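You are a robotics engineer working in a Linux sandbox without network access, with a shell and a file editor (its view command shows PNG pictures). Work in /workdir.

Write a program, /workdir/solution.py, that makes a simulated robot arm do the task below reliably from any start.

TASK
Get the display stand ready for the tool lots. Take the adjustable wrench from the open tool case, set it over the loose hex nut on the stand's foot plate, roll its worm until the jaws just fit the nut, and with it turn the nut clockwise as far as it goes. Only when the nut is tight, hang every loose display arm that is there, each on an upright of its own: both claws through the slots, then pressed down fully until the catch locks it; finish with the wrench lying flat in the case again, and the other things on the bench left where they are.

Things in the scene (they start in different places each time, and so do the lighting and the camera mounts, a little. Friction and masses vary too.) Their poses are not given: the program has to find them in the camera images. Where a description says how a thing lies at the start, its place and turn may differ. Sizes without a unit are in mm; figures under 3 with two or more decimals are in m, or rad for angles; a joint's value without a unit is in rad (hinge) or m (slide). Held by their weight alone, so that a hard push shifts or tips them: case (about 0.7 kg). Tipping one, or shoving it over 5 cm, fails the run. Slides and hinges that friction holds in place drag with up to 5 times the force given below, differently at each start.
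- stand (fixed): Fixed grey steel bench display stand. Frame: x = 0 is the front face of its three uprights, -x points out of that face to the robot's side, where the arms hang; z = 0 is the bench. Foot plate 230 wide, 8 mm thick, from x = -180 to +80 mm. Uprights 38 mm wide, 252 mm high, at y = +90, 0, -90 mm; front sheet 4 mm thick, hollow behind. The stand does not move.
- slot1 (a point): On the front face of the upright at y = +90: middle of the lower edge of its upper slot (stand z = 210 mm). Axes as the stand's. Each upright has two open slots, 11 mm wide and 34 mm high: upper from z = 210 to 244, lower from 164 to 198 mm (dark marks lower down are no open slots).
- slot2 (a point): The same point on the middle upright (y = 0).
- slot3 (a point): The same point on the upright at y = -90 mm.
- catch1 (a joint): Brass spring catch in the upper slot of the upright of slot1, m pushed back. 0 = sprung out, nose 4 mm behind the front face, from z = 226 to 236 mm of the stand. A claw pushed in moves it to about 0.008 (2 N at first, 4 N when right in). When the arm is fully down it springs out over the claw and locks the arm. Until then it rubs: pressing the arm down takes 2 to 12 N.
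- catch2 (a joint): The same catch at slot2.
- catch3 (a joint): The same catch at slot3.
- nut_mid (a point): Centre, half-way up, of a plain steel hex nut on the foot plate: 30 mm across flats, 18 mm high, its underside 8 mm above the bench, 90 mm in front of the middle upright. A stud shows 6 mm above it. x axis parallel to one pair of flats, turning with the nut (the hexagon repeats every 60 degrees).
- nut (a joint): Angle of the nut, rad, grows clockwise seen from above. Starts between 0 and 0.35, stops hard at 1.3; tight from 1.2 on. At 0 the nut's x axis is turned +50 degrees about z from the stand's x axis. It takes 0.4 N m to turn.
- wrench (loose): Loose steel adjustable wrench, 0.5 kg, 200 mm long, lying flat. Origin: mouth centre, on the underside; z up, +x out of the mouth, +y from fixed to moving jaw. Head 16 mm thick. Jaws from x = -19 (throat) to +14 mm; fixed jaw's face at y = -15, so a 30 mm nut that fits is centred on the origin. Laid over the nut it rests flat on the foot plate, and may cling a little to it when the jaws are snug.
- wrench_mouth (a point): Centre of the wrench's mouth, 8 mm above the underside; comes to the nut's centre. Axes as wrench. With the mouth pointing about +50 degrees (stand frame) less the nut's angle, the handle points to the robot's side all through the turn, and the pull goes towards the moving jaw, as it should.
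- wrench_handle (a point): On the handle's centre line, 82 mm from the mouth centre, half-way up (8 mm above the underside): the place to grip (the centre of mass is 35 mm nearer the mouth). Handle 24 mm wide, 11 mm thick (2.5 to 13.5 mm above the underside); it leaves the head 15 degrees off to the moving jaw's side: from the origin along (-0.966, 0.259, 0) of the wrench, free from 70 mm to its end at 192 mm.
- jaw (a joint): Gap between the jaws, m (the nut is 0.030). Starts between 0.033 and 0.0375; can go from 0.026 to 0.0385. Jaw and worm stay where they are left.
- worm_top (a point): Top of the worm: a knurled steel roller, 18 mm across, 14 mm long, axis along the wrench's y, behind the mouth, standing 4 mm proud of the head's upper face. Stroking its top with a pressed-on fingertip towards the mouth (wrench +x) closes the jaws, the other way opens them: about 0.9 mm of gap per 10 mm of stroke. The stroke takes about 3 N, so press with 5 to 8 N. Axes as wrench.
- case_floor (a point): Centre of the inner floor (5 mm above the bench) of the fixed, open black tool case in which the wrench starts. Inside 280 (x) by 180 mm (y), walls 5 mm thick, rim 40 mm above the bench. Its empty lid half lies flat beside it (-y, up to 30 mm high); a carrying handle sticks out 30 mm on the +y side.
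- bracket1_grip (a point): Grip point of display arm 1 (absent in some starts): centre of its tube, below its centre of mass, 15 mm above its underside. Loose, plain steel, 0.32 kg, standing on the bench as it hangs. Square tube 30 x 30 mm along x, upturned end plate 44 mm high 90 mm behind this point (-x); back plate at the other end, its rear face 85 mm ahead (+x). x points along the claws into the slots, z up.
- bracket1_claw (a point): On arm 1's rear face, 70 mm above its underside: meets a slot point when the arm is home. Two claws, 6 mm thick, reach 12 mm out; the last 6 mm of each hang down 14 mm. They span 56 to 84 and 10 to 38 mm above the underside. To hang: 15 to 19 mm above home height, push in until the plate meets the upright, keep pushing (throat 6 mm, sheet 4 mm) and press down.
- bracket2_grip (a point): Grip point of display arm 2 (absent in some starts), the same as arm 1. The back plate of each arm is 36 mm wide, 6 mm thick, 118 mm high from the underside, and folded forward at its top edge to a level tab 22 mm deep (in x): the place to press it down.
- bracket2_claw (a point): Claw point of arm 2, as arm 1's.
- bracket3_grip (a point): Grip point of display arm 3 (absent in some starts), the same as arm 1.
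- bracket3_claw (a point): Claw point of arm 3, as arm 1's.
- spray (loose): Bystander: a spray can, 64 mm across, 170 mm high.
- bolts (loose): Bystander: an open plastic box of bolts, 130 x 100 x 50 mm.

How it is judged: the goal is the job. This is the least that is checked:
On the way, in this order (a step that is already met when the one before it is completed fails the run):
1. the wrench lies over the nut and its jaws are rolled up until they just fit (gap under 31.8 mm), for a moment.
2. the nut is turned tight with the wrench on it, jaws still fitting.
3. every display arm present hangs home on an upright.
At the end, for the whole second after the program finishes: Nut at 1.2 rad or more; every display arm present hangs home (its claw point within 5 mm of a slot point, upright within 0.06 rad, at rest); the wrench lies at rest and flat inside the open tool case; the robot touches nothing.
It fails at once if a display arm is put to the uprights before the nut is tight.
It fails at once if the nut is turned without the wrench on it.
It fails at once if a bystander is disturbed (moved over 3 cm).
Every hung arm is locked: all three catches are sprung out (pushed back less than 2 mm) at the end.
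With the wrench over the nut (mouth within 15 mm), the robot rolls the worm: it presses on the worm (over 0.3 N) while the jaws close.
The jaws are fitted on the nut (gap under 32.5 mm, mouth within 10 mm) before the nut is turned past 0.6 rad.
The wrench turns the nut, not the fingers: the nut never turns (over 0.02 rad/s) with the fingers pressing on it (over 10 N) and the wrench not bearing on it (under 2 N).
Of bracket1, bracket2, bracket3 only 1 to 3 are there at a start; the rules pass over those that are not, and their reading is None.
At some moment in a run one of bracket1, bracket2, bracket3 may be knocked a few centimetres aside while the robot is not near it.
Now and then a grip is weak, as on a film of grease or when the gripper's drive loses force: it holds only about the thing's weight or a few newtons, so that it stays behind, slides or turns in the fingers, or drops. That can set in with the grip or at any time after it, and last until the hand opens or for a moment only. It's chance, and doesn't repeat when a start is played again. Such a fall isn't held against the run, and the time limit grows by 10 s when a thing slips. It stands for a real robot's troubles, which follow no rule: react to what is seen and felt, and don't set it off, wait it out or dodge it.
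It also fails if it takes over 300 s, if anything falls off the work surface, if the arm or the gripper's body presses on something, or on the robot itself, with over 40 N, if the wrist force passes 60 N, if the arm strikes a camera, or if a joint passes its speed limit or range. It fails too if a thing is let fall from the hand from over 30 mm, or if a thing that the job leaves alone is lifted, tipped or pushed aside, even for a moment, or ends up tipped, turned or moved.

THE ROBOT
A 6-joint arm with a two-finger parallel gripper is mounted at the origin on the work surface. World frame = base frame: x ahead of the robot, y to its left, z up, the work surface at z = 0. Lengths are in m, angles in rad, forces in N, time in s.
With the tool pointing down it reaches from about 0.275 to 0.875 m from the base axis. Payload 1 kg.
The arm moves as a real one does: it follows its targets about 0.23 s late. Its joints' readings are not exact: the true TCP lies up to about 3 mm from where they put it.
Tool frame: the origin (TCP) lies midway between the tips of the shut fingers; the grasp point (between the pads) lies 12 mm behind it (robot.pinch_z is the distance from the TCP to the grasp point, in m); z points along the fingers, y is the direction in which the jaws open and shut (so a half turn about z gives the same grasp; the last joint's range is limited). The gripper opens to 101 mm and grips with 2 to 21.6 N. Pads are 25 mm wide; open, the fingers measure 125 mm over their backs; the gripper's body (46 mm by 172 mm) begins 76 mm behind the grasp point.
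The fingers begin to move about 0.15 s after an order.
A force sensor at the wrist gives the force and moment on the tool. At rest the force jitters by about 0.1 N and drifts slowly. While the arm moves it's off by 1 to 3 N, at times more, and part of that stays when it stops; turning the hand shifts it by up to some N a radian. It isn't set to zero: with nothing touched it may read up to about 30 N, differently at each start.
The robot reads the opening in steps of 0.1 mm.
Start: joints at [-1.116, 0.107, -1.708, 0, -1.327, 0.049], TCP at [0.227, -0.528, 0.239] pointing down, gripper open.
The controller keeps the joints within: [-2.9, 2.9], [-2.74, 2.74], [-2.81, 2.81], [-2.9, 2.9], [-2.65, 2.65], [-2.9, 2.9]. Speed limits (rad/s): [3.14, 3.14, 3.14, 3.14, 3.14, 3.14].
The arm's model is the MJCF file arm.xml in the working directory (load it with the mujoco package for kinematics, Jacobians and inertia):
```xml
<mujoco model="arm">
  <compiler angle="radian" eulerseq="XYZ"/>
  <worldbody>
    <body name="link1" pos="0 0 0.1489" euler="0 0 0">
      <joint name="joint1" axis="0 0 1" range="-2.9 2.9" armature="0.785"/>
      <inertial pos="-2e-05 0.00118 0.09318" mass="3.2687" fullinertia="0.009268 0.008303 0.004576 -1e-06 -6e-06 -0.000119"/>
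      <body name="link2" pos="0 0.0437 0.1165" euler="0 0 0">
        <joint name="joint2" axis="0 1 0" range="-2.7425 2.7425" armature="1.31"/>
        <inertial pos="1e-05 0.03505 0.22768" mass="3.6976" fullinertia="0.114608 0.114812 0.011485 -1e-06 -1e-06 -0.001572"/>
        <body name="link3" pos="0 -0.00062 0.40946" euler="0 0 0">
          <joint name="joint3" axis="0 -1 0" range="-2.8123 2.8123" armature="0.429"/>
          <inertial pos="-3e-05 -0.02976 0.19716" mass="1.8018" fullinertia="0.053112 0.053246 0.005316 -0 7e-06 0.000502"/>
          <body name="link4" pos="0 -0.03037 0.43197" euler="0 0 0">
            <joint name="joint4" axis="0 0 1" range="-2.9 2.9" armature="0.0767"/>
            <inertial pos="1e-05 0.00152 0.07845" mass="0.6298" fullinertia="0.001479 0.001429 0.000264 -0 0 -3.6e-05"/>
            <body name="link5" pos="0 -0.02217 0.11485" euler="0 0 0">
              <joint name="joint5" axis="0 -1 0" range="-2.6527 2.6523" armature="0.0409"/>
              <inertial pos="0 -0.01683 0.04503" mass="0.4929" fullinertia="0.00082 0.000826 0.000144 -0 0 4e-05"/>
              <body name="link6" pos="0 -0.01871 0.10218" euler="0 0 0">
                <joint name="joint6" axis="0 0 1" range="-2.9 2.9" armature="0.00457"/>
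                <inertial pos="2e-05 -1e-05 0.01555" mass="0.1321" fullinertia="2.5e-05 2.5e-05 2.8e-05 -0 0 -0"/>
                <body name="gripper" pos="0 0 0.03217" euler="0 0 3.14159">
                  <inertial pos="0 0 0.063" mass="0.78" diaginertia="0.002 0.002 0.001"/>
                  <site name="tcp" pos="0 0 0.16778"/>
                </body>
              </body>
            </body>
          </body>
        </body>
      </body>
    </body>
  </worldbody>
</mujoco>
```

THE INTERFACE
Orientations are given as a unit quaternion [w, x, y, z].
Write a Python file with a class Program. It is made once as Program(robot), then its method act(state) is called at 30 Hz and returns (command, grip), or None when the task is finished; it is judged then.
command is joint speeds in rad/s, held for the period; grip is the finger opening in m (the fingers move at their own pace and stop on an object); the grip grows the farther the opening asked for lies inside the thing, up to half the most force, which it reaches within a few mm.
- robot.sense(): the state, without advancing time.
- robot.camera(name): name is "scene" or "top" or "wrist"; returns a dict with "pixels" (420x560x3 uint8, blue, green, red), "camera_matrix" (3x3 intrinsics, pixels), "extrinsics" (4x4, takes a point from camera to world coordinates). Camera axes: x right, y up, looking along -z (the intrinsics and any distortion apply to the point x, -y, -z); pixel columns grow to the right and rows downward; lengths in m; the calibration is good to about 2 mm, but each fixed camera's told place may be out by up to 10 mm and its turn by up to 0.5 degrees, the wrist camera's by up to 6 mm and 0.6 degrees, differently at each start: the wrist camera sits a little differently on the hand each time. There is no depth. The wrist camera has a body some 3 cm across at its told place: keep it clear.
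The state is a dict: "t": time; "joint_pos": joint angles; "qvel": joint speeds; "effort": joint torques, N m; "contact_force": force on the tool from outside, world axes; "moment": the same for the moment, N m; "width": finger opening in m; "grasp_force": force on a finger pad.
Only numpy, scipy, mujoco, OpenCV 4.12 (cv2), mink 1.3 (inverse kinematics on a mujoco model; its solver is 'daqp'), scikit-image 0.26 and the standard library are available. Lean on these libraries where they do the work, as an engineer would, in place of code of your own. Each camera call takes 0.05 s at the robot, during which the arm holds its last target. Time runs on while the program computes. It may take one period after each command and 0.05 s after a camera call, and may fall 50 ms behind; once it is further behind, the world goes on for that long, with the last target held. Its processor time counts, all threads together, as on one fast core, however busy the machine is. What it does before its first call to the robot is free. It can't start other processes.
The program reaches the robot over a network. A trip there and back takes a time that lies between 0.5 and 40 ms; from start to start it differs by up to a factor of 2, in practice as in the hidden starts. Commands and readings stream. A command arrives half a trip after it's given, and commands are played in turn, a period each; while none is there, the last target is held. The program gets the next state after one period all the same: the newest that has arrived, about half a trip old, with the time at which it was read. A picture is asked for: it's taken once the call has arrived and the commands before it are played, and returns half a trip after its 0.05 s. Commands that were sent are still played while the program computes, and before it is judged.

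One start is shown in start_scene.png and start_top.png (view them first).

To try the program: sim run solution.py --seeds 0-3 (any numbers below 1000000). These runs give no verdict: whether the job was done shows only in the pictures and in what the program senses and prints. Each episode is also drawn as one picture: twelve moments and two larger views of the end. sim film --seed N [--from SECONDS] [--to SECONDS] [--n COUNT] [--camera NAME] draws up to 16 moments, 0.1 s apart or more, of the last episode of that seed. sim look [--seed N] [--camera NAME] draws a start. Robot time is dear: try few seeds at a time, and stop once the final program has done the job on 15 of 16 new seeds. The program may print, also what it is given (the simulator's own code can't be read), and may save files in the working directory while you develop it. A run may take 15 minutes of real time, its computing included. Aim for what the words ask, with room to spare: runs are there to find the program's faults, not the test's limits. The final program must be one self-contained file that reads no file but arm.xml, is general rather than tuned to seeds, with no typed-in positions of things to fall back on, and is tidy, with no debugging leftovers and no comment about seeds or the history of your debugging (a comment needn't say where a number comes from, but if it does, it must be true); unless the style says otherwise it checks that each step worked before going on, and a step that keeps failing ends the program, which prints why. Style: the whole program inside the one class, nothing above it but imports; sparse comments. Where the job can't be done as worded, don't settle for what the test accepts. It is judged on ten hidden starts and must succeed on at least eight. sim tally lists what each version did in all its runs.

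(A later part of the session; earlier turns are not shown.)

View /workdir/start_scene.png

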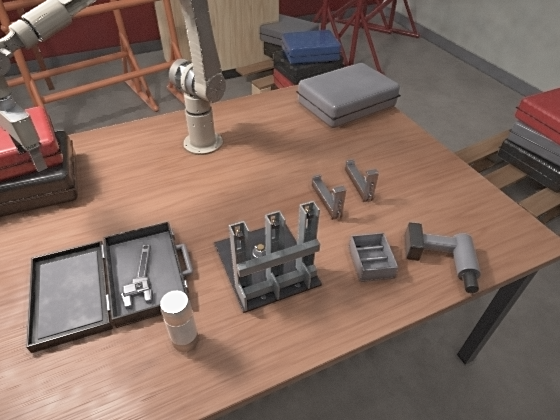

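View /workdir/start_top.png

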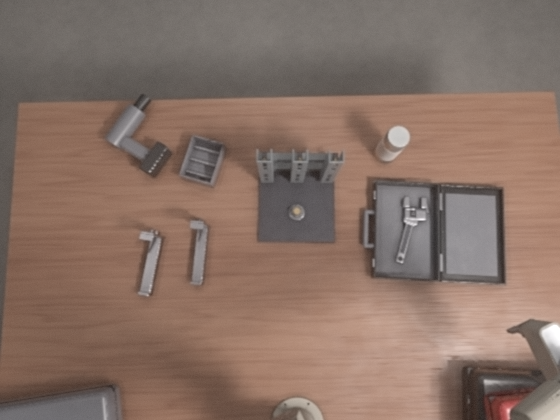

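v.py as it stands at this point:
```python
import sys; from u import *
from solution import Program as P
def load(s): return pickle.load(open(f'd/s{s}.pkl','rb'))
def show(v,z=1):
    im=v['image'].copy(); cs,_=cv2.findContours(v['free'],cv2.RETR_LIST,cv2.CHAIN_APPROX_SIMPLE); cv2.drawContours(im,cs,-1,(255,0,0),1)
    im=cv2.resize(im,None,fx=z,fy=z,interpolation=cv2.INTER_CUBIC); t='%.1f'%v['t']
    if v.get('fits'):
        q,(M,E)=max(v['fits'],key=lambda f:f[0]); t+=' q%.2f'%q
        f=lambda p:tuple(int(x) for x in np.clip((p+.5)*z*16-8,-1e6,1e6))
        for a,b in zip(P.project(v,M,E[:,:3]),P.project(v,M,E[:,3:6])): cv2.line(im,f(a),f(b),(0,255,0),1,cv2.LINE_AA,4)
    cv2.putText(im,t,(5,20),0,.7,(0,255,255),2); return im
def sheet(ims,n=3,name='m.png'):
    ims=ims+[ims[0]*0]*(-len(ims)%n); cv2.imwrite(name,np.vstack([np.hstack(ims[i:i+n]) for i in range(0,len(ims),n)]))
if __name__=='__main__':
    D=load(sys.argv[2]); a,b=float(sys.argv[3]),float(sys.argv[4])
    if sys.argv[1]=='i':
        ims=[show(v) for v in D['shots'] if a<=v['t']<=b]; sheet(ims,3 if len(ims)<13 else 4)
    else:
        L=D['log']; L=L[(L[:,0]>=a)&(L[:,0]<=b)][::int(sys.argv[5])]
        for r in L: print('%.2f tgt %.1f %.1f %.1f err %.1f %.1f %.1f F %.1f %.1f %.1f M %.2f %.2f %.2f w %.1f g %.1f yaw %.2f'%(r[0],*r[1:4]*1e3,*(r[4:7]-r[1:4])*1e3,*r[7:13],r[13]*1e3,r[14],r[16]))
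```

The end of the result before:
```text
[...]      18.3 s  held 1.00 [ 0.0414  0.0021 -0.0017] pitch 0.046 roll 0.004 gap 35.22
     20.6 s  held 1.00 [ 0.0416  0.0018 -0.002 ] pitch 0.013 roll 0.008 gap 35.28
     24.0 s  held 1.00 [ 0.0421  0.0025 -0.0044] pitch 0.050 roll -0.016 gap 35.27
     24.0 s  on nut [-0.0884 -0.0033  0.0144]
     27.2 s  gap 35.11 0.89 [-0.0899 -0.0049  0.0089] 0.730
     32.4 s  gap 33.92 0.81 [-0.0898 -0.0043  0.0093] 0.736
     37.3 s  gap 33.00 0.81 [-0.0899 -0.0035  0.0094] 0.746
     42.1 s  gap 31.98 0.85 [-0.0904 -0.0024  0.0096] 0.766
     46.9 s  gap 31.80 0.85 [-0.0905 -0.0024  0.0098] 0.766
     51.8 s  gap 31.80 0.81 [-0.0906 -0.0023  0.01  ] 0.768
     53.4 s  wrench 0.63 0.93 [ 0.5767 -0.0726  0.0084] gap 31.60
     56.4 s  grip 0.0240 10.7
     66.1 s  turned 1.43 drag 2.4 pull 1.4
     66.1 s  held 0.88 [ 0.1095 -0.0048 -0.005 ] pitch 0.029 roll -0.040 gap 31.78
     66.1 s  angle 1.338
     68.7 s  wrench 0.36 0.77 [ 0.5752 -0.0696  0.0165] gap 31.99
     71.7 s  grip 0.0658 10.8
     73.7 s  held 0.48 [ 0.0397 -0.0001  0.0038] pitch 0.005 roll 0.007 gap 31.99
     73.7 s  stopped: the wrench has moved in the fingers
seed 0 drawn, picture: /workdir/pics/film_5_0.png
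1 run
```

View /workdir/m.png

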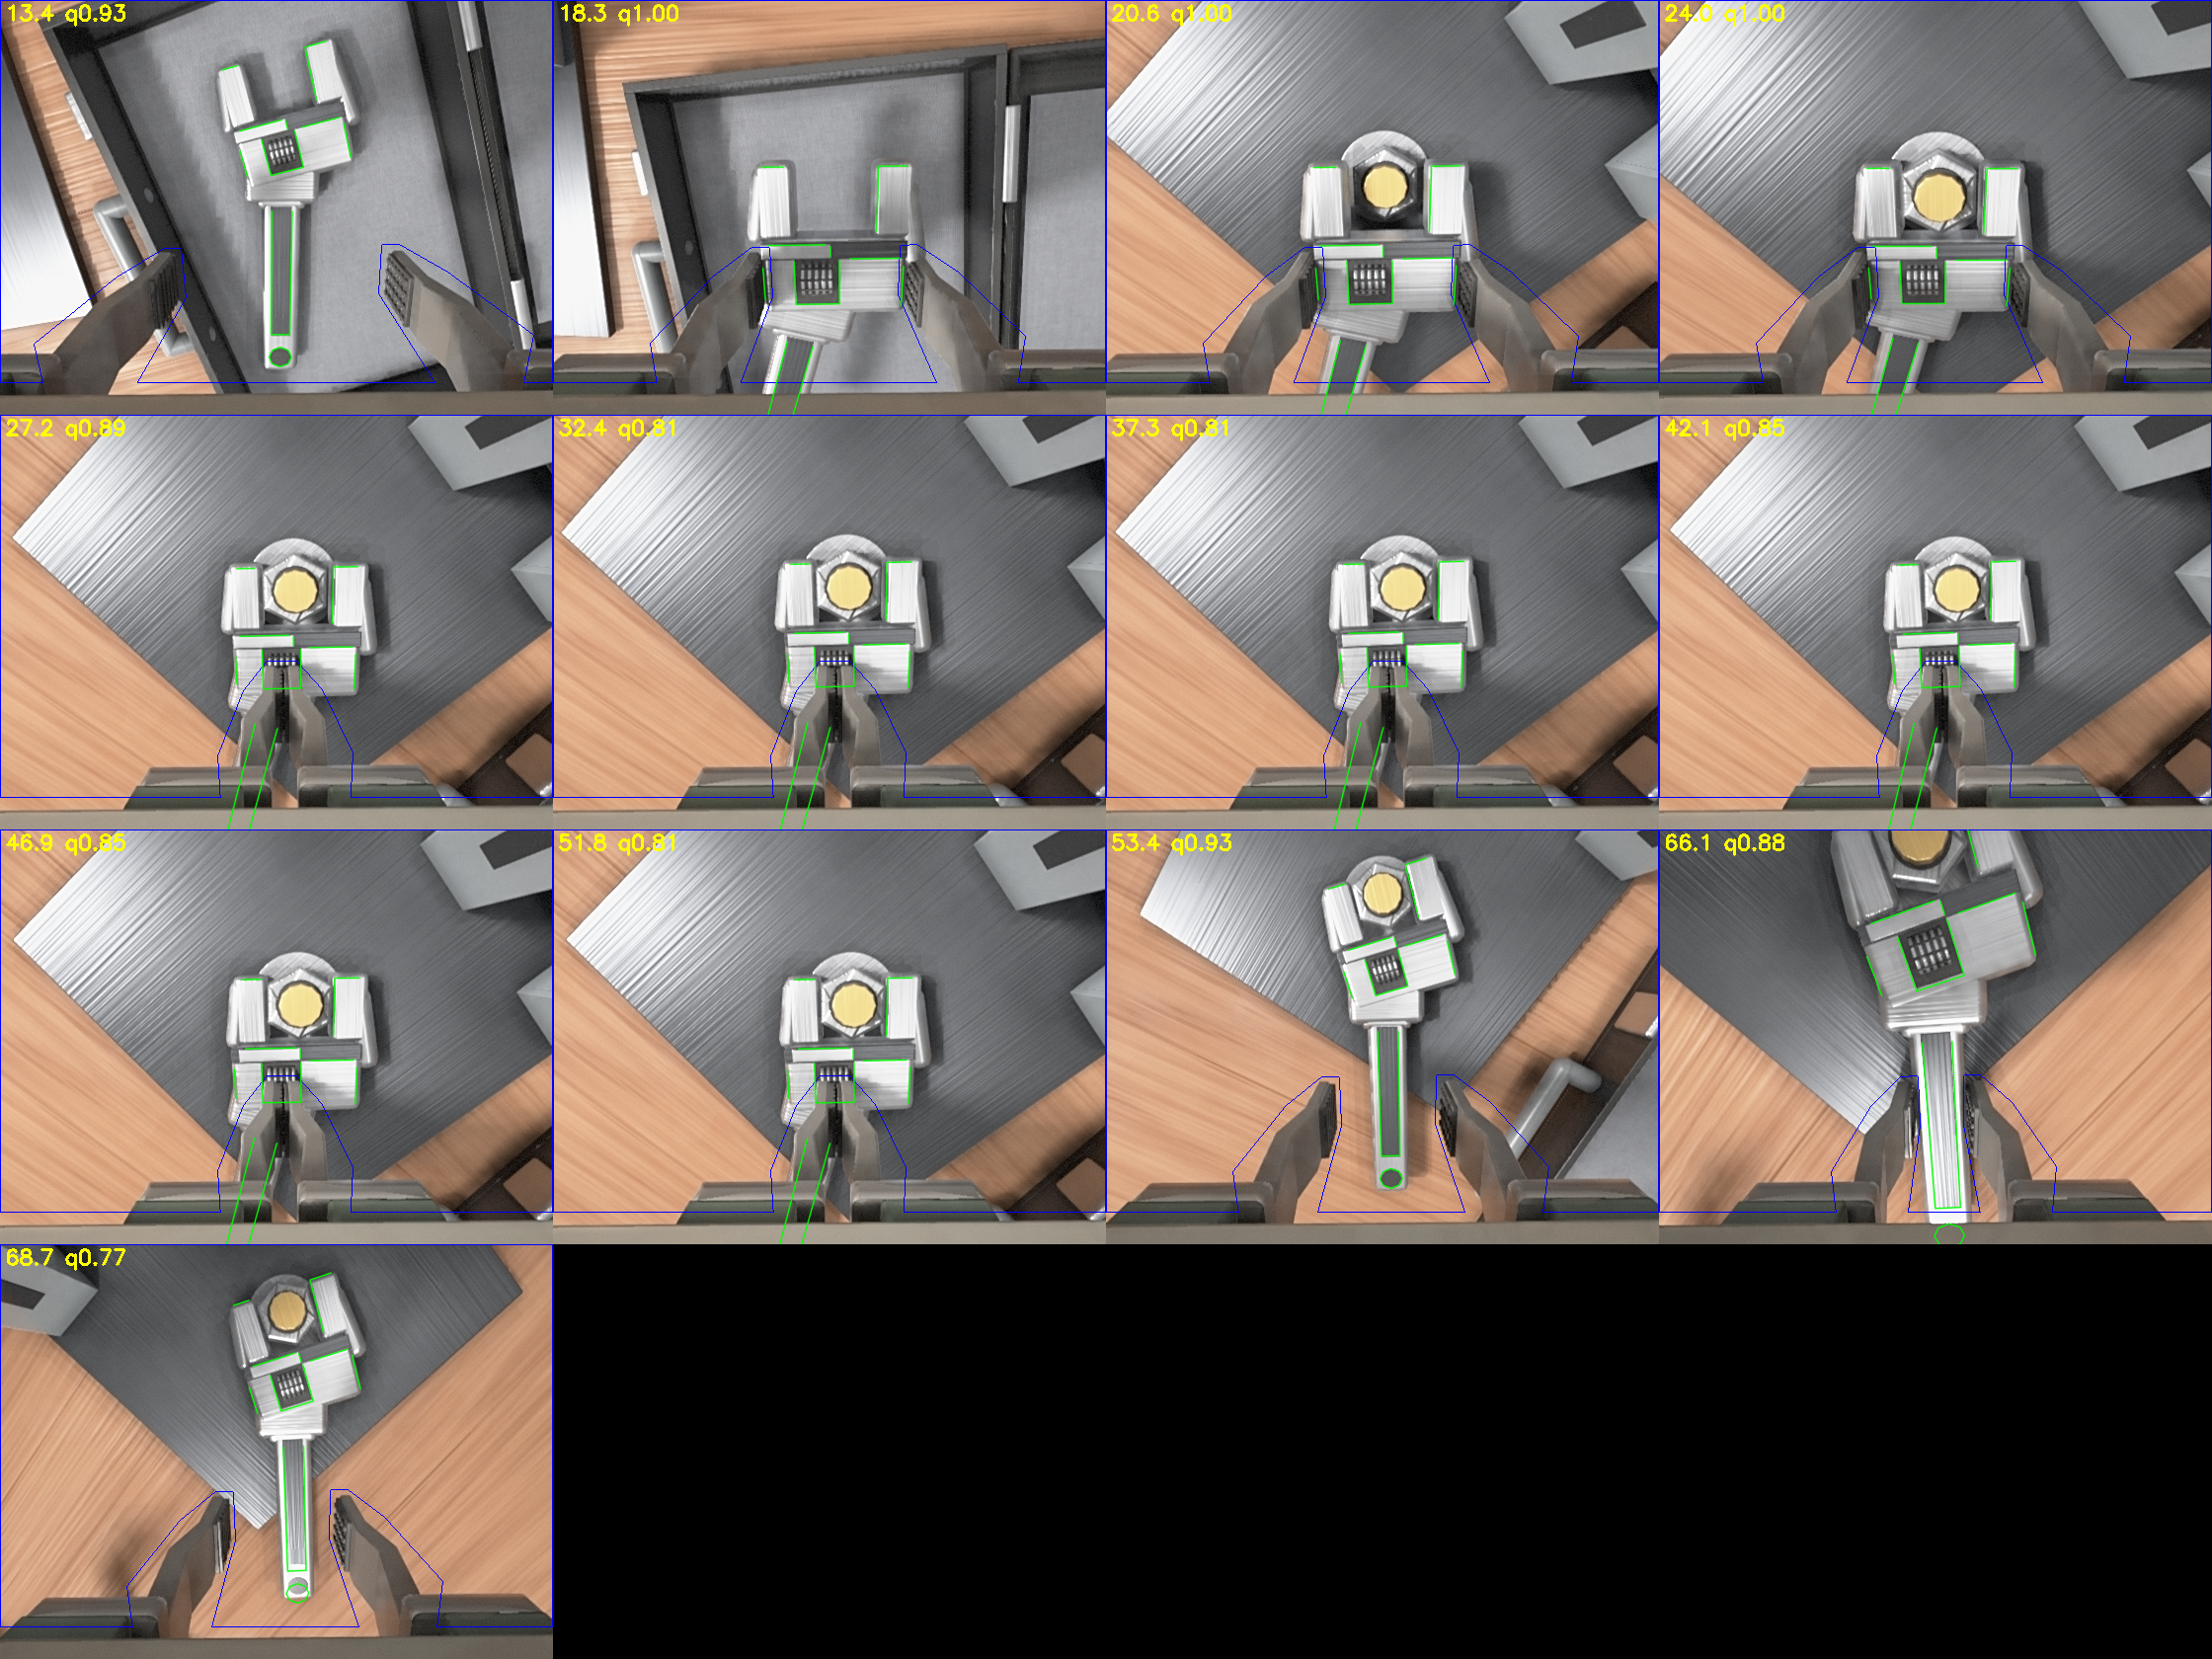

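```bash
cd /workdir; python v.py l 0 21 33 5; echo;python v.py l 0 42.5 47 5; echo; python v.py l 0 56 74 8; python - <<'E'
from v import *
D=load(0); S=D['shots']; ims=[]
for t in (27.2,51.8,53.4,68.7,20.6,73.7):
    v=min(S,key=lambda v:abs(v['t']-t)); M=v['fits'][-1][1][0]; W=v['pose']@M
    c=dict(pixels=v['image'],camera_matrix=v['K'],extrinsics=np.linalg.inv(M))
    ims.append(rect(c,(0,0,.016),0,(-.055,.025),(-.04,.042),.00012,.005))
sheet(ims)
E
```

View /workdir/m.png

```text
21.00 tgt 545.8 -100.5 29.1 err 0.4 0.1 1.2 F 2.7 10.0 -28.8 M 0.24 -0.32 -0.08 w 66.1 g 10.8 yaw 0.74
21.17 tgt 545.8 -100.5 29.1 err -0.1 0.2 0.1 F 3.0 10.2 -28.8 M 0.25 -0.32 -0.08 w 66.1 g 10.8 yaw 0.74
21.33 tgt 545.8 -100.5 29.1 err 0.1 0.1 0.1 F 3.3 10.3 -28.8 M 0.27 -0.32 -0.08 w 66.1 g 10.8 yaw 0.74
21.50 tgt 545.8 -100.5 29.1 err 0.1 -0.0 0.1 F 2.9 10.4 -29.0 M 0.27 -0.32 -0.07 w 66.1 g 10.8 yaw 0.74
21.67 tgt 545.8 -100.5 27.4 err -0.0 -0.0 1.7 F 0.2 0.0 -0.2 M 0.26 -0.31 -0.08 w 66.1 g 10.8 yaw 0.74
21.83 tgt 545.8 -100.5 25.7 err 0.1 -0.0 2.6 F 0.4 0.2 0.2 M 0.26 -0.32 -0.08 w 66.1 g 10.8 yaw 0.74
22.00 tgt 545.8 -100.5 24.1 err -0.1 0.0 2.6 F -0.2 0.0 0.2 M 0.27 -0.31 -0.08 w 66.1 g 10.8 yaw 0.74
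22.17 tgt 545.8 -100.5 22.4 err 0.0 -0.0 2.8 F 0.0 -0.2 -0.1 M 0.26 -0.33 -0.07 w 66.1 g 10.8 yaw 0.74
22.33 tgt 545.8 -100.5 20.7 err 0.0 -0.0 2.8 F 0.4 0.1 0.0 M 0.26 -0.32 -0.07 w 66.1 g 10.8 yaw 0.74
22.50 tgt 545.8 -100.5 19.1 err 0.0 -0.0 2.8 F 0.2 -0.1 -0.0 M 0.26 -0.33 -0.08 w 66.1 g 10.8 yaw 0.74
22.67 tgt 545.8 -100.5 17.4 err 0.0 -0.0 2.8 F -0.1 -0.5 -0.1 M 0.25 -0.32 -0.07 w 66.1 g 10.8 yaw 0.74
22.83 tgt 545.8 -100.5 15.7 err 0.0 -0.0 2.8 F 0.4 0.2 0.1 M 0.26 -0.32 -0.07 w 66.1 g 10.8 yaw 0.74
23.00 tgt 545.8 -100.5 14.1 err 0.0 -0.0 2.8 F -0.1 -0.4 0.1 M 0.25 -0.32 -0.08 w 66.1 g 10.8 yaw 0.74
23.17 tgt 545.8 -100.5 12.4 err 0.0 -0.0 2.8 F -0.0 -0.1 -0.2 M 0.25 -0.32 -0.07 w 66.1 g 10.8 yaw 0.74
23.33 tgt 545.8 -100.5 10.7 err 0.0 -0.0 2.9 F 0.0 -0.0 0.2 M 0.26 -0.30 -0.07 w 66.1 g 10.8 yaw 0.74
23.50 tgt 545.8 -100.5 9.1 err 0.2 -0.1 3.1 F -0.1 0.1 0.6 M 0.28 -0.27 -0.05 w 66.0 g 10.8 yaw 0.74
23.67 tgt 545.8 -100.5 7.4 err -0.0 -0.2 3.8 F -1.5 -0.6 3.4 M 0.32 -0.03 -0.03 w 66.0 g 10.8 yaw 0.74
23.83 tgt 545.8 -100.5 9.7 err 0.0 -0.2 1.4 F -3.0 -0.2 8.0 M 0.51 0.44 -0.02 w 66.0 g 10.8 yaw 0.74
24.00 tgt 545.8 -100.5 9.7 err 0.0 -0.2 1.4 F -3.8 -0.2 9.1 M 0.52 0.58 -0.02 w 66.0 g 10.8 yaw 0.74
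24.25 tgt 545.8 -100.5 9.7 err 0.0 -0.2 1.4 F -3.9 0.1 10.8 M 0.56 0.72 -0.01 w 66.0 g 10.8 yaw 0.74
24.42 tgt 545.8 -100.5 9.7 err 3.6 -0.5 0.0 F 0.0 -0.5 5.4 M 0.20 -0.24 -0.06 w 78.0 g 0.0 yaw 0.74
24.58 tgt 545.8 -100.5 9.7 err 3.0 -0.3 -0.3 F -0.1 -0.1 5.3 M 0.21 -0.21 -0.07 w 84.8 g 0.0 yaw 0.74
24.75 tgt 545.8 -100.5 9.7 err 3.1 -0.2 -0.5 F -0.3 -0.2 5.0 M 0.22 -0.23 -0.07 w 85.0 g 0.0 yaw 0.74
24.92 tgt 545.8 -100.5 18.4 err 2.8 -0.1 -9.4 F -0.0 -0.2 4.9 M 0.22 -0.24 -0.06 w 85.0 g 0.0 yaw 0.74
25.08 tgt 545.8 -100.5 39.9 err -0.3 0.2 -29.0 F -0.0 0.2 3.6 M 0.23 -0.24 -0.07 w 85.0 g 0.0 yaw 0.74
25.25 tgt 545.8 -100.5 45.0 err -0.5 0.2 -18.7 F 0.9 -1.6 5.3 M 0.21 -0.24 -0.07 w 85.0 g 0.0 yaw 0.74
25.42 tgt 545.8 -100.5 45.0 err 1.6 -0.0 -4.0 F 0.4 0.2 5.4 M 0.21 -0.26 -0.07 w 85.0 g 0.0 yaw 0.74
25.58 tgt 542.4 -99.1 43.6 err 3.1 -1.2 -0.2 F 0.5 -0.3 4.6 M 0.21 -0.24 -0.08 w 85.0 g 0.0 yaw 0.73
25.75 tgt 537.7 -97.1 41.7 err 8.1 -2.4 3.1 F 0.2 -0.1 5.8 M 0.21 -0.27 -0.06 w 72.9 g 0.0 yaw 0.73
25.92 tgt 537.7 -97.1 41.7 err 2.5 -1.2 1.2 F 0.0 -0.1 4.6 M 0.17 -0.20 -0.07 w 49.4 g 0.0 yaw 0.73
26.08 tgt 537.7 -97.1 41.7 err 0.7 -0.5 0.5 F -0.0 -0.2 5.3 M 0.14 -0.20 -0.07 w 25.7 g 0.0 yaw 0.73
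26.25 tgt 537.7 -97.1 41.7 err 0.2 -0.1 0.2 F 0.2 -0.3 4.9 M 0.14 -0.20 -0.06 w 3.3 g 0.0 yaw 0.73
26.42 tgt 537.7 -97.1 41.6 err 0.1 0.0 0.1 F 0.2 -0.4 4.7 M 0.14 -0.20 -0.06 w 0.5 g 0.0 yaw 0.73
26.58 tgt 537.7 -97.1 35.5 err 0.1 0.0 6.1 F -0.2 -0.3 4.7 M 0.13 -0.19 -0.06 w 0.5 g 0.0 yaw 0.73
26.75 tgt 537.7 -97.1 32.7 err 1.0 -0.1 7.4 F 0.4 -0.7 4.9 M 0.13 -0.22 -0.06 w 0.5 g 0.0 yaw 0.73
26.92 tgt 537.7 -97.1 32.7 err -0.6 0.1 1.7 F -0.0 0.1 4.4 M 0.14 -0.19 -0.07 w 0.5 g 0.0 yaw 0.73
27.08 tgt 537.7 -97.1 32.7 err 0.0 -0.0 0.6 F 0.3 -0.3 4.8 M 0.15 -0.21 -0.06 w 0.5 g 0.0 yaw 0.73
27.25 tgt 537.7 -97.1 32.7 err 0.0 -0.0 0.2 F 0.4 -0.2 4.6 M 0.15 -0.21 -0.07 w 0.5 g 0.0 yaw 0.73
27.50 tgt 537.7 -97.1 32.7 err 0.1 -0.0 0.1 F 0.4 0.1 4.8 M 0.14 -0.21 -0.07 w 0.5 g 0.0 yaw 0.73
27.67 tgt 537.7 -97.1 31.7 err 0.0 -0.0 1.0 F -0.4 -0.0 -0.0 M 0.14 -0.20 -0.07 w 0.5 g 0.0 yaw 0.73
27.83 tgt 537.7 -97.1 30.7 err 0.2 -0.0 1.6 F -0.6 0.2 -0.1 M 0.14 -0.20 -0.08 w 0.5 g 0.0 yaw 0.73
28.00 tgt 537.7 -97.1 29.7 err -0.0 -0.0 1.6 F -0.4 -0.1 0.1 M 0.14 -0.20 -0.06 w 0.5 g 0.0 yaw 0.73
28.17 tgt 537.7 -97.1 28.7 err 0.0 -0.0 1.7 F -0.1 0.2 0.2 M 0.14 -0.20 -0.06 w 0.5 g 0.0 yaw 0.73
28.33 tgt 537.7 -97.1 27.7 err -0.0 -0.0 1.7 F -0.2 0.1 0.1 M 0.14 -0.19 -0.07 w 0.5 g 0.0 yaw 0.73
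28.50 tgt 537.7 -97.1 26.7 err 0.0 -0.0 1.7 F -0.3 -0.4 0.0 M 0.14 -0.21 -0.06 w 0.5 g 0.0 yaw 0.73
28.67 tgt 537.7 -97.1 25.7 err 0.0 -0.0 1.7 F 0.1 -0.0 -0.2 M 0.14 -0.20 -0.07 w 0.5 g 0.0 yaw 0.73
28.83 tgt 537.7 -97.1 24.7 err 0.1 -0.0 2.1 F -0.6 0.2 1.5 M 0.18 -0.12 -0.06 w 0.5 g 0.9 yaw 0.73
29.00 tgt 537.7 -97.1 25.4 err 0.1 -0.0 1.3 F -1.7 0.4 4.4 M 0.25 0.14 -0.06 w 0.5 g 2.1 yaw 0.73
29.17 tgt 537.7 -97.1 25.3 err 0.1 -0.0 1.3 F -2.8 0.4 5.9 M 0.29 0.26 -0.05 w 0.5 g 3.0 yaw 0.73
29.33 tgt 537.7 -97.1 25.3 err 0.2 -0.0 1.3 F -2.9 0.4 6.1 M 0.30 0.26 -0.05 w 0.5 g 3.0 yaw 0.73
29.50 tgt 538.0 -96.8 25.3 err -0.2 -0.3 1.4 F -2.7 0.9 6.2 M 0.29 0.26 -0.05 w 0.5 g 3.0 yaw 0.73
29.67 tgt 539.5 -95.5 25.2 err -1.6 -1.6 1.4 F -2.7 0.6 5.8 M 0.29 0.24 -0.05 w 0.5 g 3.0 yaw 0.73
29.83 tgt 541.0 -94.1 25.2 err -3.1 -2.9 1.4 F -3.3 0.1 6.9 M 0.18 0.33 -0.06 w 0.5 g 3.5 yaw 0.73
30.00 tgt 542.5 -92.8 25.2 err -4.5 -4.2 1.4 F -4.4 -1.1 7.8 M -0.04 0.55 -0.05 w 0.5 g 3.9 yaw 0.73
30.17 tgt 543.9 -91.5 25.3 err -5.0 -4.6 1.3 F -4.2 -1.5 8.3 M -0.08 0.60 -0.06 w 0.5 g 4.1 yaw 0.73
30.33 tgt 545.4 -90.1 25.3 err -5.1 -4.7 1.2 F -4.6 -1.6 8.3 M -0.11 0.62 -0.05 w 0.5 g 4.0 yaw 0.73
30.50 tgt 546.9 -88.8 25.4 err -5.2 -4.7 1.2 F -4.2 -1.5 7.9 M -0.13 0.62 -0.06 w 0.5 g 4.0 yaw 0.73
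30.67 tgt 548.4 -87.5 25.4 err -5.4 -5.0 1.1 F -4.8 -2.0 8.2 M -0.20 0.66 -0.06 w 0.5 g 4.0 yaw 0.73
30.83 tgt 549.9 -86.1 25.5 err -5.7 -5.1 1.0 F -4.4 -1.8 8.1 M -0.23 0.69 -0.06 w 0.5 g 4.0 yaw 0.73
31.00 tgt 551.1 -85.1 25.5 err -5.5 -4.9 0.9 F -4.9 -2.2 8.1 M -0.25 0.69 -0.07 w 0.5 g 3.9 yaw 0.73
31.17 tgt 551.1 -85.1 25.5 err -4.1 -3.6 0.8 F -4.6 -2.0 7.7 M -0.24 0.68 -0.08 w 0.5 g 3.8 yaw 0.73
31.33 tgt 551.1 -85.1 28.6 err -3.5 -3.0 -2.3 F -4.3 -1.9 7.6 M -0.25 0.67 -0.08 w 0.5 g 3.7 yaw 0.73
31.50 tgt 551.1 -85.1 31.7 err -3.3 -2.9 -5.3 F -3.7 -1.9 5.7 M -0.24 0.47 -0.07 w 0.5 g 2.8 yaw 0.73
31.67 tgt 545.9 -89.7 31.4 err 3.9 4.3 -4.0 F 0.1 0.2 -0.1 M 0.16 -0.21 -0.06 w 0.5 g 0.0 yaw 0.73
31.83 tgt 536.7 -98.1 30.7 err 13.1 12.0 -0.3 F 0.5 0.8 -0.1 M 0.18 -0.25 -0.06 w 0.5 g 0.0 yaw 0.73
32.00 tgt 536.2 -98.5 30.7 err 6.2 5.7 0.4 F -0.5 -0.1 -0.1 M 0.14 -0.19 -0.07 w 0.5 g 0.0 yaw 0.73
32.17 tgt 536.2 -98.5 30.7 err 1.6 1.5 0.1 F -0.6 -0.1 0.5 M 0.13 -0.19 -0.07 w 0.5 g 0.0 yaw 0.73
32.33 tgt 536.2 -98.5 30.7 err 0.5 0.4 0.1 F -0.4 -0.1 -0.0 M 0.14 -0.19 -0.07 w 0.5 g 0.0 yaw 0.73
32.58 tgt 536.2 -98.5 30.7 err 0.1 0.1 0.0 F -0.2 0.2 -0.0 M 0.13 -0.20 -0.07 w 0.5 g 0.0 yaw 0.73
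32.75 tgt 536.2 -98.5 30.3 err 0.1 0.1 0.4 F 0.1 -0.0 0.2 M 0.14 -0.20 -0.07 w 0.5 g 0.0 yaw 0.73
32.92 tgt 536.2 -98.5 29.3 err 0.1 0.0 1.4 F -0.1 -0.1 0.0 M 0.14 -0.19 -0.06 w 0.5 g 0.0 yaw 0.73

42.51 tgt 536.7 -97.8 29.9 err 0.0 0.0 0.8 F 0.0 -0.1 0.0 M 0.13 -0.20 -0.07 w 0.5 g 0.0 yaw 0.75
42.67 tgt 536.7 -97.8 28.9 err 0.1 0.0 1.7 F 0.0 0.2 0.1 M 0.13 -0.20 -0.07 w 0.5 g 0.0 yaw 0.75
42.84 tgt 536.7 -97.8 27.9 err 0.4 -0.0 2.3 F 0.2 0.3 0.4 M 0.14 -0.21 -0.07 w 0.5 g 0.0 yaw 0.75
43.01 tgt 536.7 -97.8 26.9 err 0.0 -0.0 1.9 F -0.5 0.3 0.2 M 0.13 -0.20 -0.07 w 0.5 g 0.0 yaw 0.75
43.17 tgt 536.7 -97.8 25.9 err 0.0 -0.0 1.7 F 0.2 0.0 0.2 M 0.14 -0.21 -0.07 w 0.5 g 0.0 yaw 0.75
43.34 tgt 536.7 -97.8 24.9 err 0.1 -0.0 2.0 F -0.7 0.2 0.7 M 0.17 -0.15 -0.07 w 0.5 g 0.2 yaw 0.75
43.51 tgt 536.7 -97.8 25.7 err 0.1 -0.0 1.1 F -1.7 0.7 3.6 M 0.24 0.05 -0.05 w 0.5 g 1.8 yaw 0.75
43.67 tgt 536.7 -97.8 25.5 err 0.2 -0.1 0.9 F -2.2 0.7 5.1 M 0.24 0.15 -0.05 w 0.5 g 2.4 yaw 0.75
43.84 tgt 536.7 -97.8 25.4 err 0.2 -0.1 1.0 F -2.6 0.8 5.6 M 0.26 0.18 -0.06 w 0.5 g 2.7 yaw 0.75
44.01 tgt 537.0 -97.5 25.4 err -0.0 -0.3 1.1 F -2.4 0.7 5.6 M 0.26 0.18 -0.05 w 0.5 g 2.7 yaw 0.75
44.17 tgt 538.4 -96.1 25.3 err -1.5 -1.7 1.1 F -2.3 1.1 6.2 M 0.27 0.19 -0.05 w 0.5 g 2.9 yaw 0.75
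44.34 tgt 539.9 -94.8 25.3 err -2.9 -3.1 1.0 F -3.4 0.4 7.1 M 0.19 0.29 -0.05 w 0.5 g 3.6 yaw 0.75
44.51 tgt 541.3 -93.4 25.3 err -4.3 -4.4 1.0 F -4.1 -0.8 7.9 M -0.05 0.51 -0.07 w 0.5 g 4.0 yaw 0.75
44.67 tgt 542.8 -92.0 25.4 err -5.6 -5.7 0.9 F -5.4 -2.3 9.0 M -0.31 0.74 -0.08 w 0.5 g 4.4 yaw 0.75
44.84 tgt 544.2 -90.6 25.5 err -6.0 -6.3 1.1 F -5.9 -2.6 9.6 M -0.39 0.84 -0.06 w 0.5 g 4.8 yaw 0.75
45.01 tgt 545.6 -89.2 25.7 err -6.9 -7.1 0.9 F -6.2 -3.9 10.2 M -0.57 0.98 -0.06 w 0.5 g 4.9 yaw 0.75
45.17 tgt 547.1 -87.8 25.8 err -6.7 -7.3 0.7 F -6.2 -4.5 10.0 M -0.72 0.94 -0.06 w 0.5 g 4.7 yaw 0.75
45.34 tgt 548.5 -86.4 25.9 err -5.8 -7.0 0.5 F -4.4 -2.6 8.0 M -0.48 0.66 -0.06 w 0.5 g 4.0 yaw 0.75
45.51 tgt 549.7 -85.3 26.0 err -5.4 -6.9 0.5 F -4.8 -3.8 7.7 M -0.59 0.69 -0.07 w 0.5 g 3.7 yaw 0.75
45.67 tgt 549.7 -85.3 26.0 err -3.9 -5.6 0.5 F -4.7 -3.6 7.9 M -0.60 0.66 -0.06 w 0.5 g 3.8 yaw 0.75
45.84 tgt 549.7 -85.3 28.9 err -3.0 -4.8 -2.4 F -4.1 -3.2 7.4 M -0.53 0.58 -0.07 w 0.5 g 3.5 yaw 0.75
46.01 tgt 549.7 -85.3 31.7 err -2.6 -4.4 -5.2 F -3.0 -2.6 5.5 M -0.41 0.38 -0.06 w 0.5 g 2.7 yaw 0.75
46.17 tgt 545.2 -89.6 31.4 err 2.9 3.8 -4.3 F -0.2 0.1 0.2 M 0.16 -0.19 -0.07 w 0.5 g 0.0 yaw 0.75
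46.34 tgt 537.2 -97.1 30.8 err 11.1 10.9 -0.7 F -0.2 0.6 -0.7 M 0.16 -0.23 -0.06 w 0.5 g 0.0 yaw 0.77
46.51 tgt 536.8 -97.5 30.7 err 5.3 5.3 0.3 F -0.2 0.6 -0.5 M 0.13 -0.19 -0.06 w 0.5 g 0.0 yaw 0.77
46.67 tgt 536.8 -97.5 30.7 err 1.4 1.4 0.1 F -0.4 0.4 -0.1 M 0.12 -0.20 -0.06 w 0.5 g 0.0 yaw 0.77
46.84 tgt 536.8 -97.5 30.7 err 0.5 0.4 0.1 F -0.1 0.3 0.1 M 0.14 -0.21 -0.07 w 0.5 g 0.0 yaw 0.77

56.00 tgt 480.9 -126.8 10.4 err 0.1 -0.0 0.1 F -0.0 0.4 0.1 M 0.15 -0.15 -0.05 w 49.0 g 0.0 yaw 0.51
56.27 tgt 480.9 -126.8 10.4 err 0.0 -0.1 0.0 F -0.0 0.3 -0.2 M 0.11 -0.15 0.01 w 24.0 g 10.7 yaw 0.51
56.53 tgt 480.9 -126.8 10.4 err 0.0 -0.1 0.0 F -0.2 0.5 -0.1 M 0.11 -0.15 0.01 w 24.0 g 10.7 yaw 0.51
56.80 tgt 479.9 -124.9 10.4 err 1.1 -1.9 0.0 F -0.1 -0.1 0.4 M 0.10 -0.16 0.06 w 24.0 g 10.8 yaw 0.50
57.07 tgt 478.7 -122.8 10.5 err 1.1 -2.6 -0.1 F -0.5 0.4 1.3 M 0.08 -0.10 0.11 w 24.1 g 10.8 yaw 0.47
57.33 tgt 477.6 -120.7 10.5 err 0.8 -2.7 -0.1 F -0.6 -1.1 1.3 M -0.09 -0.02 0.08 w 24.1 g 10.8 yaw 0.45
57.60 tgt 476.5 -118.6 10.6 err 0.6 -2.8 -0.2 F -1.1 -1.8 1.0 M -0.26 0.08 0.08 w 24.1 g 10.8 yaw 0.43
57.87 tgt 475.1 -115.9 10.7 err 1.2 -3.6 -0.2 F -0.8 -3.0 -0.1 M -0.48 0.04 0.16 w 24.1 g 10.8 yaw 0.41
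58.13 tgt 472.2 -109.0 10.6 err 3.2 -7.8 -0.2 F -0.3 -4.8 -1.1 M -0.84 -0.12 0.30 w 24.1 g 10.9 yaw 0.34
58.40 tgt 469.8 -102.0 10.6 err 3.3 -8.9 0.0 F -0.0 -4.5 -0.7 M -0.94 -0.13 0.27 w 24.2 g 10.9 yaw 0.27
58.67 tgt 467.9 -94.8 10.5 err 2.8 -9.1 0.1 F 0.4 -4.5 -1.5 M -0.93 -0.13 0.27 w 24.2 g 10.9 yaw 0.21
58.93 tgt 466.5 -87.4 10.4 err 2.2 -9.2 0.1 F 0.8 -4.2 -1.7 M -0.93 -0.11 0.27 w 24.2 g 10.9 yaw 0.14
59.20 tgt 465.6 -80.0 10.4 err 1.6 -9.3 0.2 F 0.7 -3.8 -1.1 M -0.94 -0.09 0.28 w 24.2 g 10.9 yaw 0.07
59.47 tgt 465.2 -72.5 10.3 err 1.0 -9.4 0.2 F 0.8 -4.4 -0.6 M -0.96 -0.07 0.29 w 24.2 g 10.9 yaw 0.01
59.73 tgt 465.3 -65.0 10.3 err 0.4 -9.5 0.3 F 1.0 -4.3 -1.0 M -0.98 -0.04 0.30 w 24.2 g 10.9 yaw -0.06
60.00 tgt 466.0 -57.5 10.2 err -0.3 -9.5 0.3 F 1.0 -4.0 -1.2 M -1.01 -0.03 0.32 w 24.2 g 10.9 yaw -0.13
60.27 tgt 467.2 -50.1 10.2 err -1.0 -9.5 0.3 F 1.3 -3.1 -0.4 M -1.02 0.01 0.34 w 24.2 g 10.9 yaw -0.19
60.53 tgt 468.8 -42.8 10.2 err -1.7 -9.5 0.3 F 1.6 -4.2 -0.5 M -1.04 -0.02 0.35 w 24.2 g 10.9 yaw -0.26
60.80 tgt 471.0 -35.7 10.1 err -2.5 -9.5 0.4 F 2.0 -3.9 -0.4 M -1.07 -0.05 0.38 w 24.2 g 11.0 yaw -0.33
61.07 tgt 473.7 -28.7 10.1 err -3.4 -9.4 0.3 F 0.9 -4.1 -0.2 M -1.07 0.03 0.41 w 24.2 g 11.0 yaw -0.39
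61.33 tgt 476.9 -21.9 10.1 err -4.2 -9.4 0.3 F 1.7 -3.4 0.9 M -1.07 0.08 0.43 w 24.3 g 11.0 yaw -0.46
61.60 tgt 480.5 -15.4 10.2 err -5.0 -9.3 0.2 F 1.5 -4.0 0.9 M -1.07 0.13 0.45 w 24.3 g 11.0 yaw -0.53
61.87 tgt 483.5 -10.7 10.3 err -4.9 -7.5 0.2 F 1.2 -3.7 1.5 M -1.04 0.16 0.46 w 24.3 g 11.1 yaw -0.58
62.13 tgt 484.9 -8.8 10.3 err -3.7 -4.9 0.1 F 1.1 -4.0 1.9 M -1.05 0.21 0.47 w 24.3 g 11.1 yaw -0.60
62.40 tgt 486.4 -6.9 10.4 err -3.8 -4.5 -0.0 F 1.0 -3.5 2.1 M -1.03 0.22 0.47 w 24.4 g 11.1 yaw -0.62
62.67 tgt 487.9 -5.0 10.5 err -4.0 -4.4 -0.1 F 0.9 -3.4 1.8 M -1.01 0.23 0.48 w 24.4 g 11.1 yaw -0.64
62.93 tgt 489.4 -3.2 10.6 err -4.3 -4.4 -0.2 F 0.7 -3.3 2.1 M -0.99 0.25 0.48 w 24.4 g 11.1 yaw -0.66
63.20 tgt 491.0 -1.4 10.8 err -4.6 -4.3 -0.4 F 0.7 -3.5 2.0 M -0.99 0.26 0.49 w 24.4 g 11.1 yaw -0.68
63.47 tgt 492.6 0.3 10.9 err -4.9 -4.3 -0.5 F 0.6 -2.6 1.8 M -0.97 0.29 0.48 w 24.5 g 11.1 yaw -0.71
63.73 tgt 494.2 2.0 11.0 err -5.2 -4.2 -0.6 F 1.1 -3.1 1.6 M -0.95 0.30 0.49 w 24.5 g 11.1 yaw -0.73
64.00 tgt 495.9 3.7 11.1 err -5.5 -4.2 -0.7 F 0.3 -3.4 2.2 M -0.95 0.32 0.49 w 24.5 g 11.2 yaw -0.75
64.27 tgt 497.6 5.4 11.2 err -5.8 -4.2 -0.8 F 0.2 -3.1 2.3 M -0.96 0.37 0.48 w 24.7 g 11.1 yaw -0.77
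64.53 tgt 499.3 7.0 11.3 err -6.1 -4.1 -1.0 F 0.3 -3.0 2.5 M -0.91 0.37 0.49 w 24.7 g 11.2 yaw -0.79
64.80 tgt 501.1 8.5 11.4 err -6.4 -4.2 -1.1 F 0.4 -3.3 2.4 M -0.91 0.41 0.50 w 24.7 g 11.2 yaw -0.81
65.07 tgt 502.9 10.1 11.5 err -6.8 -4.1 -1.2 F 0.4 -3.3 2.2 M -0.90 0.41 0.49 w 24.7 g 11.2 yaw -0.83
65.33 tgt 504.7 11.6 11.7 err -7.0 -4.0 -1.3 F 0.3 -3.0 2.6 M -0.87 0.42 0.50 w 24.8 g 11.2 yaw -0.86
65.60 tgt 506.5 13.0 11.8 err -7.4 -4.0 -1.5 F 0.3 -3.1 2.7 M -0.87 0.46 0.48 w 24.8 g 11.2 yaw -0.88
65.87 tgt 508.4 14.4 11.9 err -7.8 -4.0 -1.6 F 0.2 -3.0 2.6 M -0.86 0.49 0.49 w 24.9 g 11.2 yaw -0.90
66.13 tgt 510.1 15.6 12.0 err -7.8 -3.7 -1.7 F 0.0 -2.3 2.0 M -0.81 0.50 0.50 w 24.9 g 11.2 yaw -0.92
66.48 tgt 510.1 15.6 12.0 err -6.4 -2.5 -1.8 F 0.2 -2.5 2.6 M -0.79 0.53 0.49 w 24.9 g 11.3 yaw -0.92
66.75 tgt 510.1 15.6 12.0 err -5.2 -1.7 -1.8 F 1.5 -1.4 0.8 M -0.48 0.30 0.15 w 28.9 g 2.0 yaw -0.92
67.02 tgt 510.1 15.6 12.0 err -0.1 2.3 0.0 F 3.4 3.7 0.1 M 0.41 -0.00 0.11 w 49.8 g 0.0 yaw -0.92
67.28 tgt 510.1 15.6 14.7 err 0.0 1.8 -2.7 F 3.5 3.6 0.4 M 0.40 -0.00 0.11 w 50.0 g 0.0 yaw -0.92
67.55 tgt 510.1 15.6 47.4 err -1.9 1.5 -31.2 F 3.1 3.4 -0.7 M 0.40 0.02 0.11 w 50.0 g 0.0 yaw -0.92
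67.82 tgt 511.8 14.0 57.8 err 0.1 2.3 -13.6 F 4.0 3.8 0.4 M 0.41 -0.01 0.12 w 50.0 g 0.0 yaw -0.90
68.08 tgt 516.0 10.1 76.8 err -4.7 3.5 -18.8 F 2.7 3.7 -0.6 M 0.40 0.01 0.12 w 50.0 g 0.0 yaw -0.87
68.35 tgt 516.0 10.1 76.8 err -0.1 0.4 -2.3 F 3.4 3.9 -0.1 M 0.41 -0.01 0.11 w 50.0 g 0.0 yaw -0.87
68.62 tgt 516.0 10.1 76.8 err -0.4 0.0 -0.6 F 3.2 3.6 0.1 M 0.39 0.00 0.10 w 50.0 g 0.0 yaw -0.87
69.31 tgt 523.6 -5.1 69.0 err -7.6 15.1 7.8 F 2.9 4.1 0.1 M 0.41 0.01 0.11 w 50.0 g 0.0 yaw -0.79
69.58 tgt 543.1 -44.1 49.0 err -17.3 37.1 20.0 F 2.5 4.1 0.2 M 0.40 0.02 0.09 w 80.4 g 0.0 yaw -0.59
69.84 tgt 543.5 -45.0 48.5 err -3.5 6.3 3.1 F 2.9 2.8 -0.5 M 0.31 -0.02 0.08 w 85.0 g 0.0 yaw -0.59
70.11 tgt 543.5 -45.0 44.5 err -0.3 0.7 4.5 F 2.7 3.9 -0.1 M 0.35 -0.00 0.08 w 85.0 g 0.0 yaw -0.59
70.38 tgt 543.5 -45.0 22.5 err 1.6 0.2 21.5 F 2.1 3.8 0.8 M 0.34 -0.01 0.08 w 85.0 g 0.0 yaw -0.59
70.64 tgt 543.5 -45.0 18.5 err -0.5 0.0 5.8 F 2.2 3.5 -0.4 M 0.34 0.01 0.07 w 85.0 g 0.0 yaw -0.59
70.91 tgt 543.5 -45.0 18.5 err 0.3 -0.0 0.9 F 2.3 3.2 0.1 M 0.33 0.00 0.07 w 85.0 g 0.0 yaw -0.59
71.17 tgt 543.5 -45.0 18.5 err 0.2 -0.0 0.3 F 2.3 3.4 -0.1 M 0.34 0.00 0.07 w 85.0 g 0.0 yaw -0.59
71.44 tgt 543.5 -45.0 18.5 err 0.0 0.0 0.1 F 2.3 3.4 0.1 M 0.33 -0.00 0.07 w 77.2 g 0.0 yaw -0.59
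71.71 tgt 543.5 -45.0 18.5 err -0.7 -0.8 0.0 F 1.7 2.3 0.8 M 0.02 0.21 0.16 w 65.8 g 10.8 yaw -0.59
71.97 tgt 543.5 -45.0 20.7 err -0.7 -0.8 -2.2 F 1.7 2.2 0.9 M -0.04 0.20 0.18 w 65.8 g 10.8 yaw -0.59
72.24 tgt 543.5 -45.0 29.3 err -0.7 -0.8 -10.6 F 4.1 1.5 -4.9 M -0.15 -0.29 0.26 w 65.8 g 10.8 yaw -0.59
72.51 tgt 543.5 -45.0 37.8 err -2.0 -1.2 -13.1 F 6.1 -0.1 -9.3 M -0.43 -0.65 0.26 w 66.0 g 10.7 yaw -0.59
72.78 tgt 543.5 -45.0 40.0 err -2.1 -1.0 -6.7 F 5.7 -0.2 -8.0 M -0.45 -0.60 0.18 w 65.4 g 10.3 yaw -0.59
73.04 tgt 543.5 -45.0 57.7 err -1.2 -1.6 -19.4 F 6.2 -1.3 -9.6 M -0.63 -0.69 0.18 w 65.1 g 10.4 yaw -0.59
73.31 tgt 543.5 -45.0 65.0 err 2.2 -2.9 -10.5 F 7.7 -3.8 -11.9 M -1.09 -1.23 0.16 w 64.3 g 10.6 yaw -0.59
73.58 tgt 543.5 -45.0 65.0 err 1.9 0.4 3.0 F 1.8 1.9 1.0 M 0.24 0.04 0.07 w 8.6 g 0.0 yaw -0.59
```

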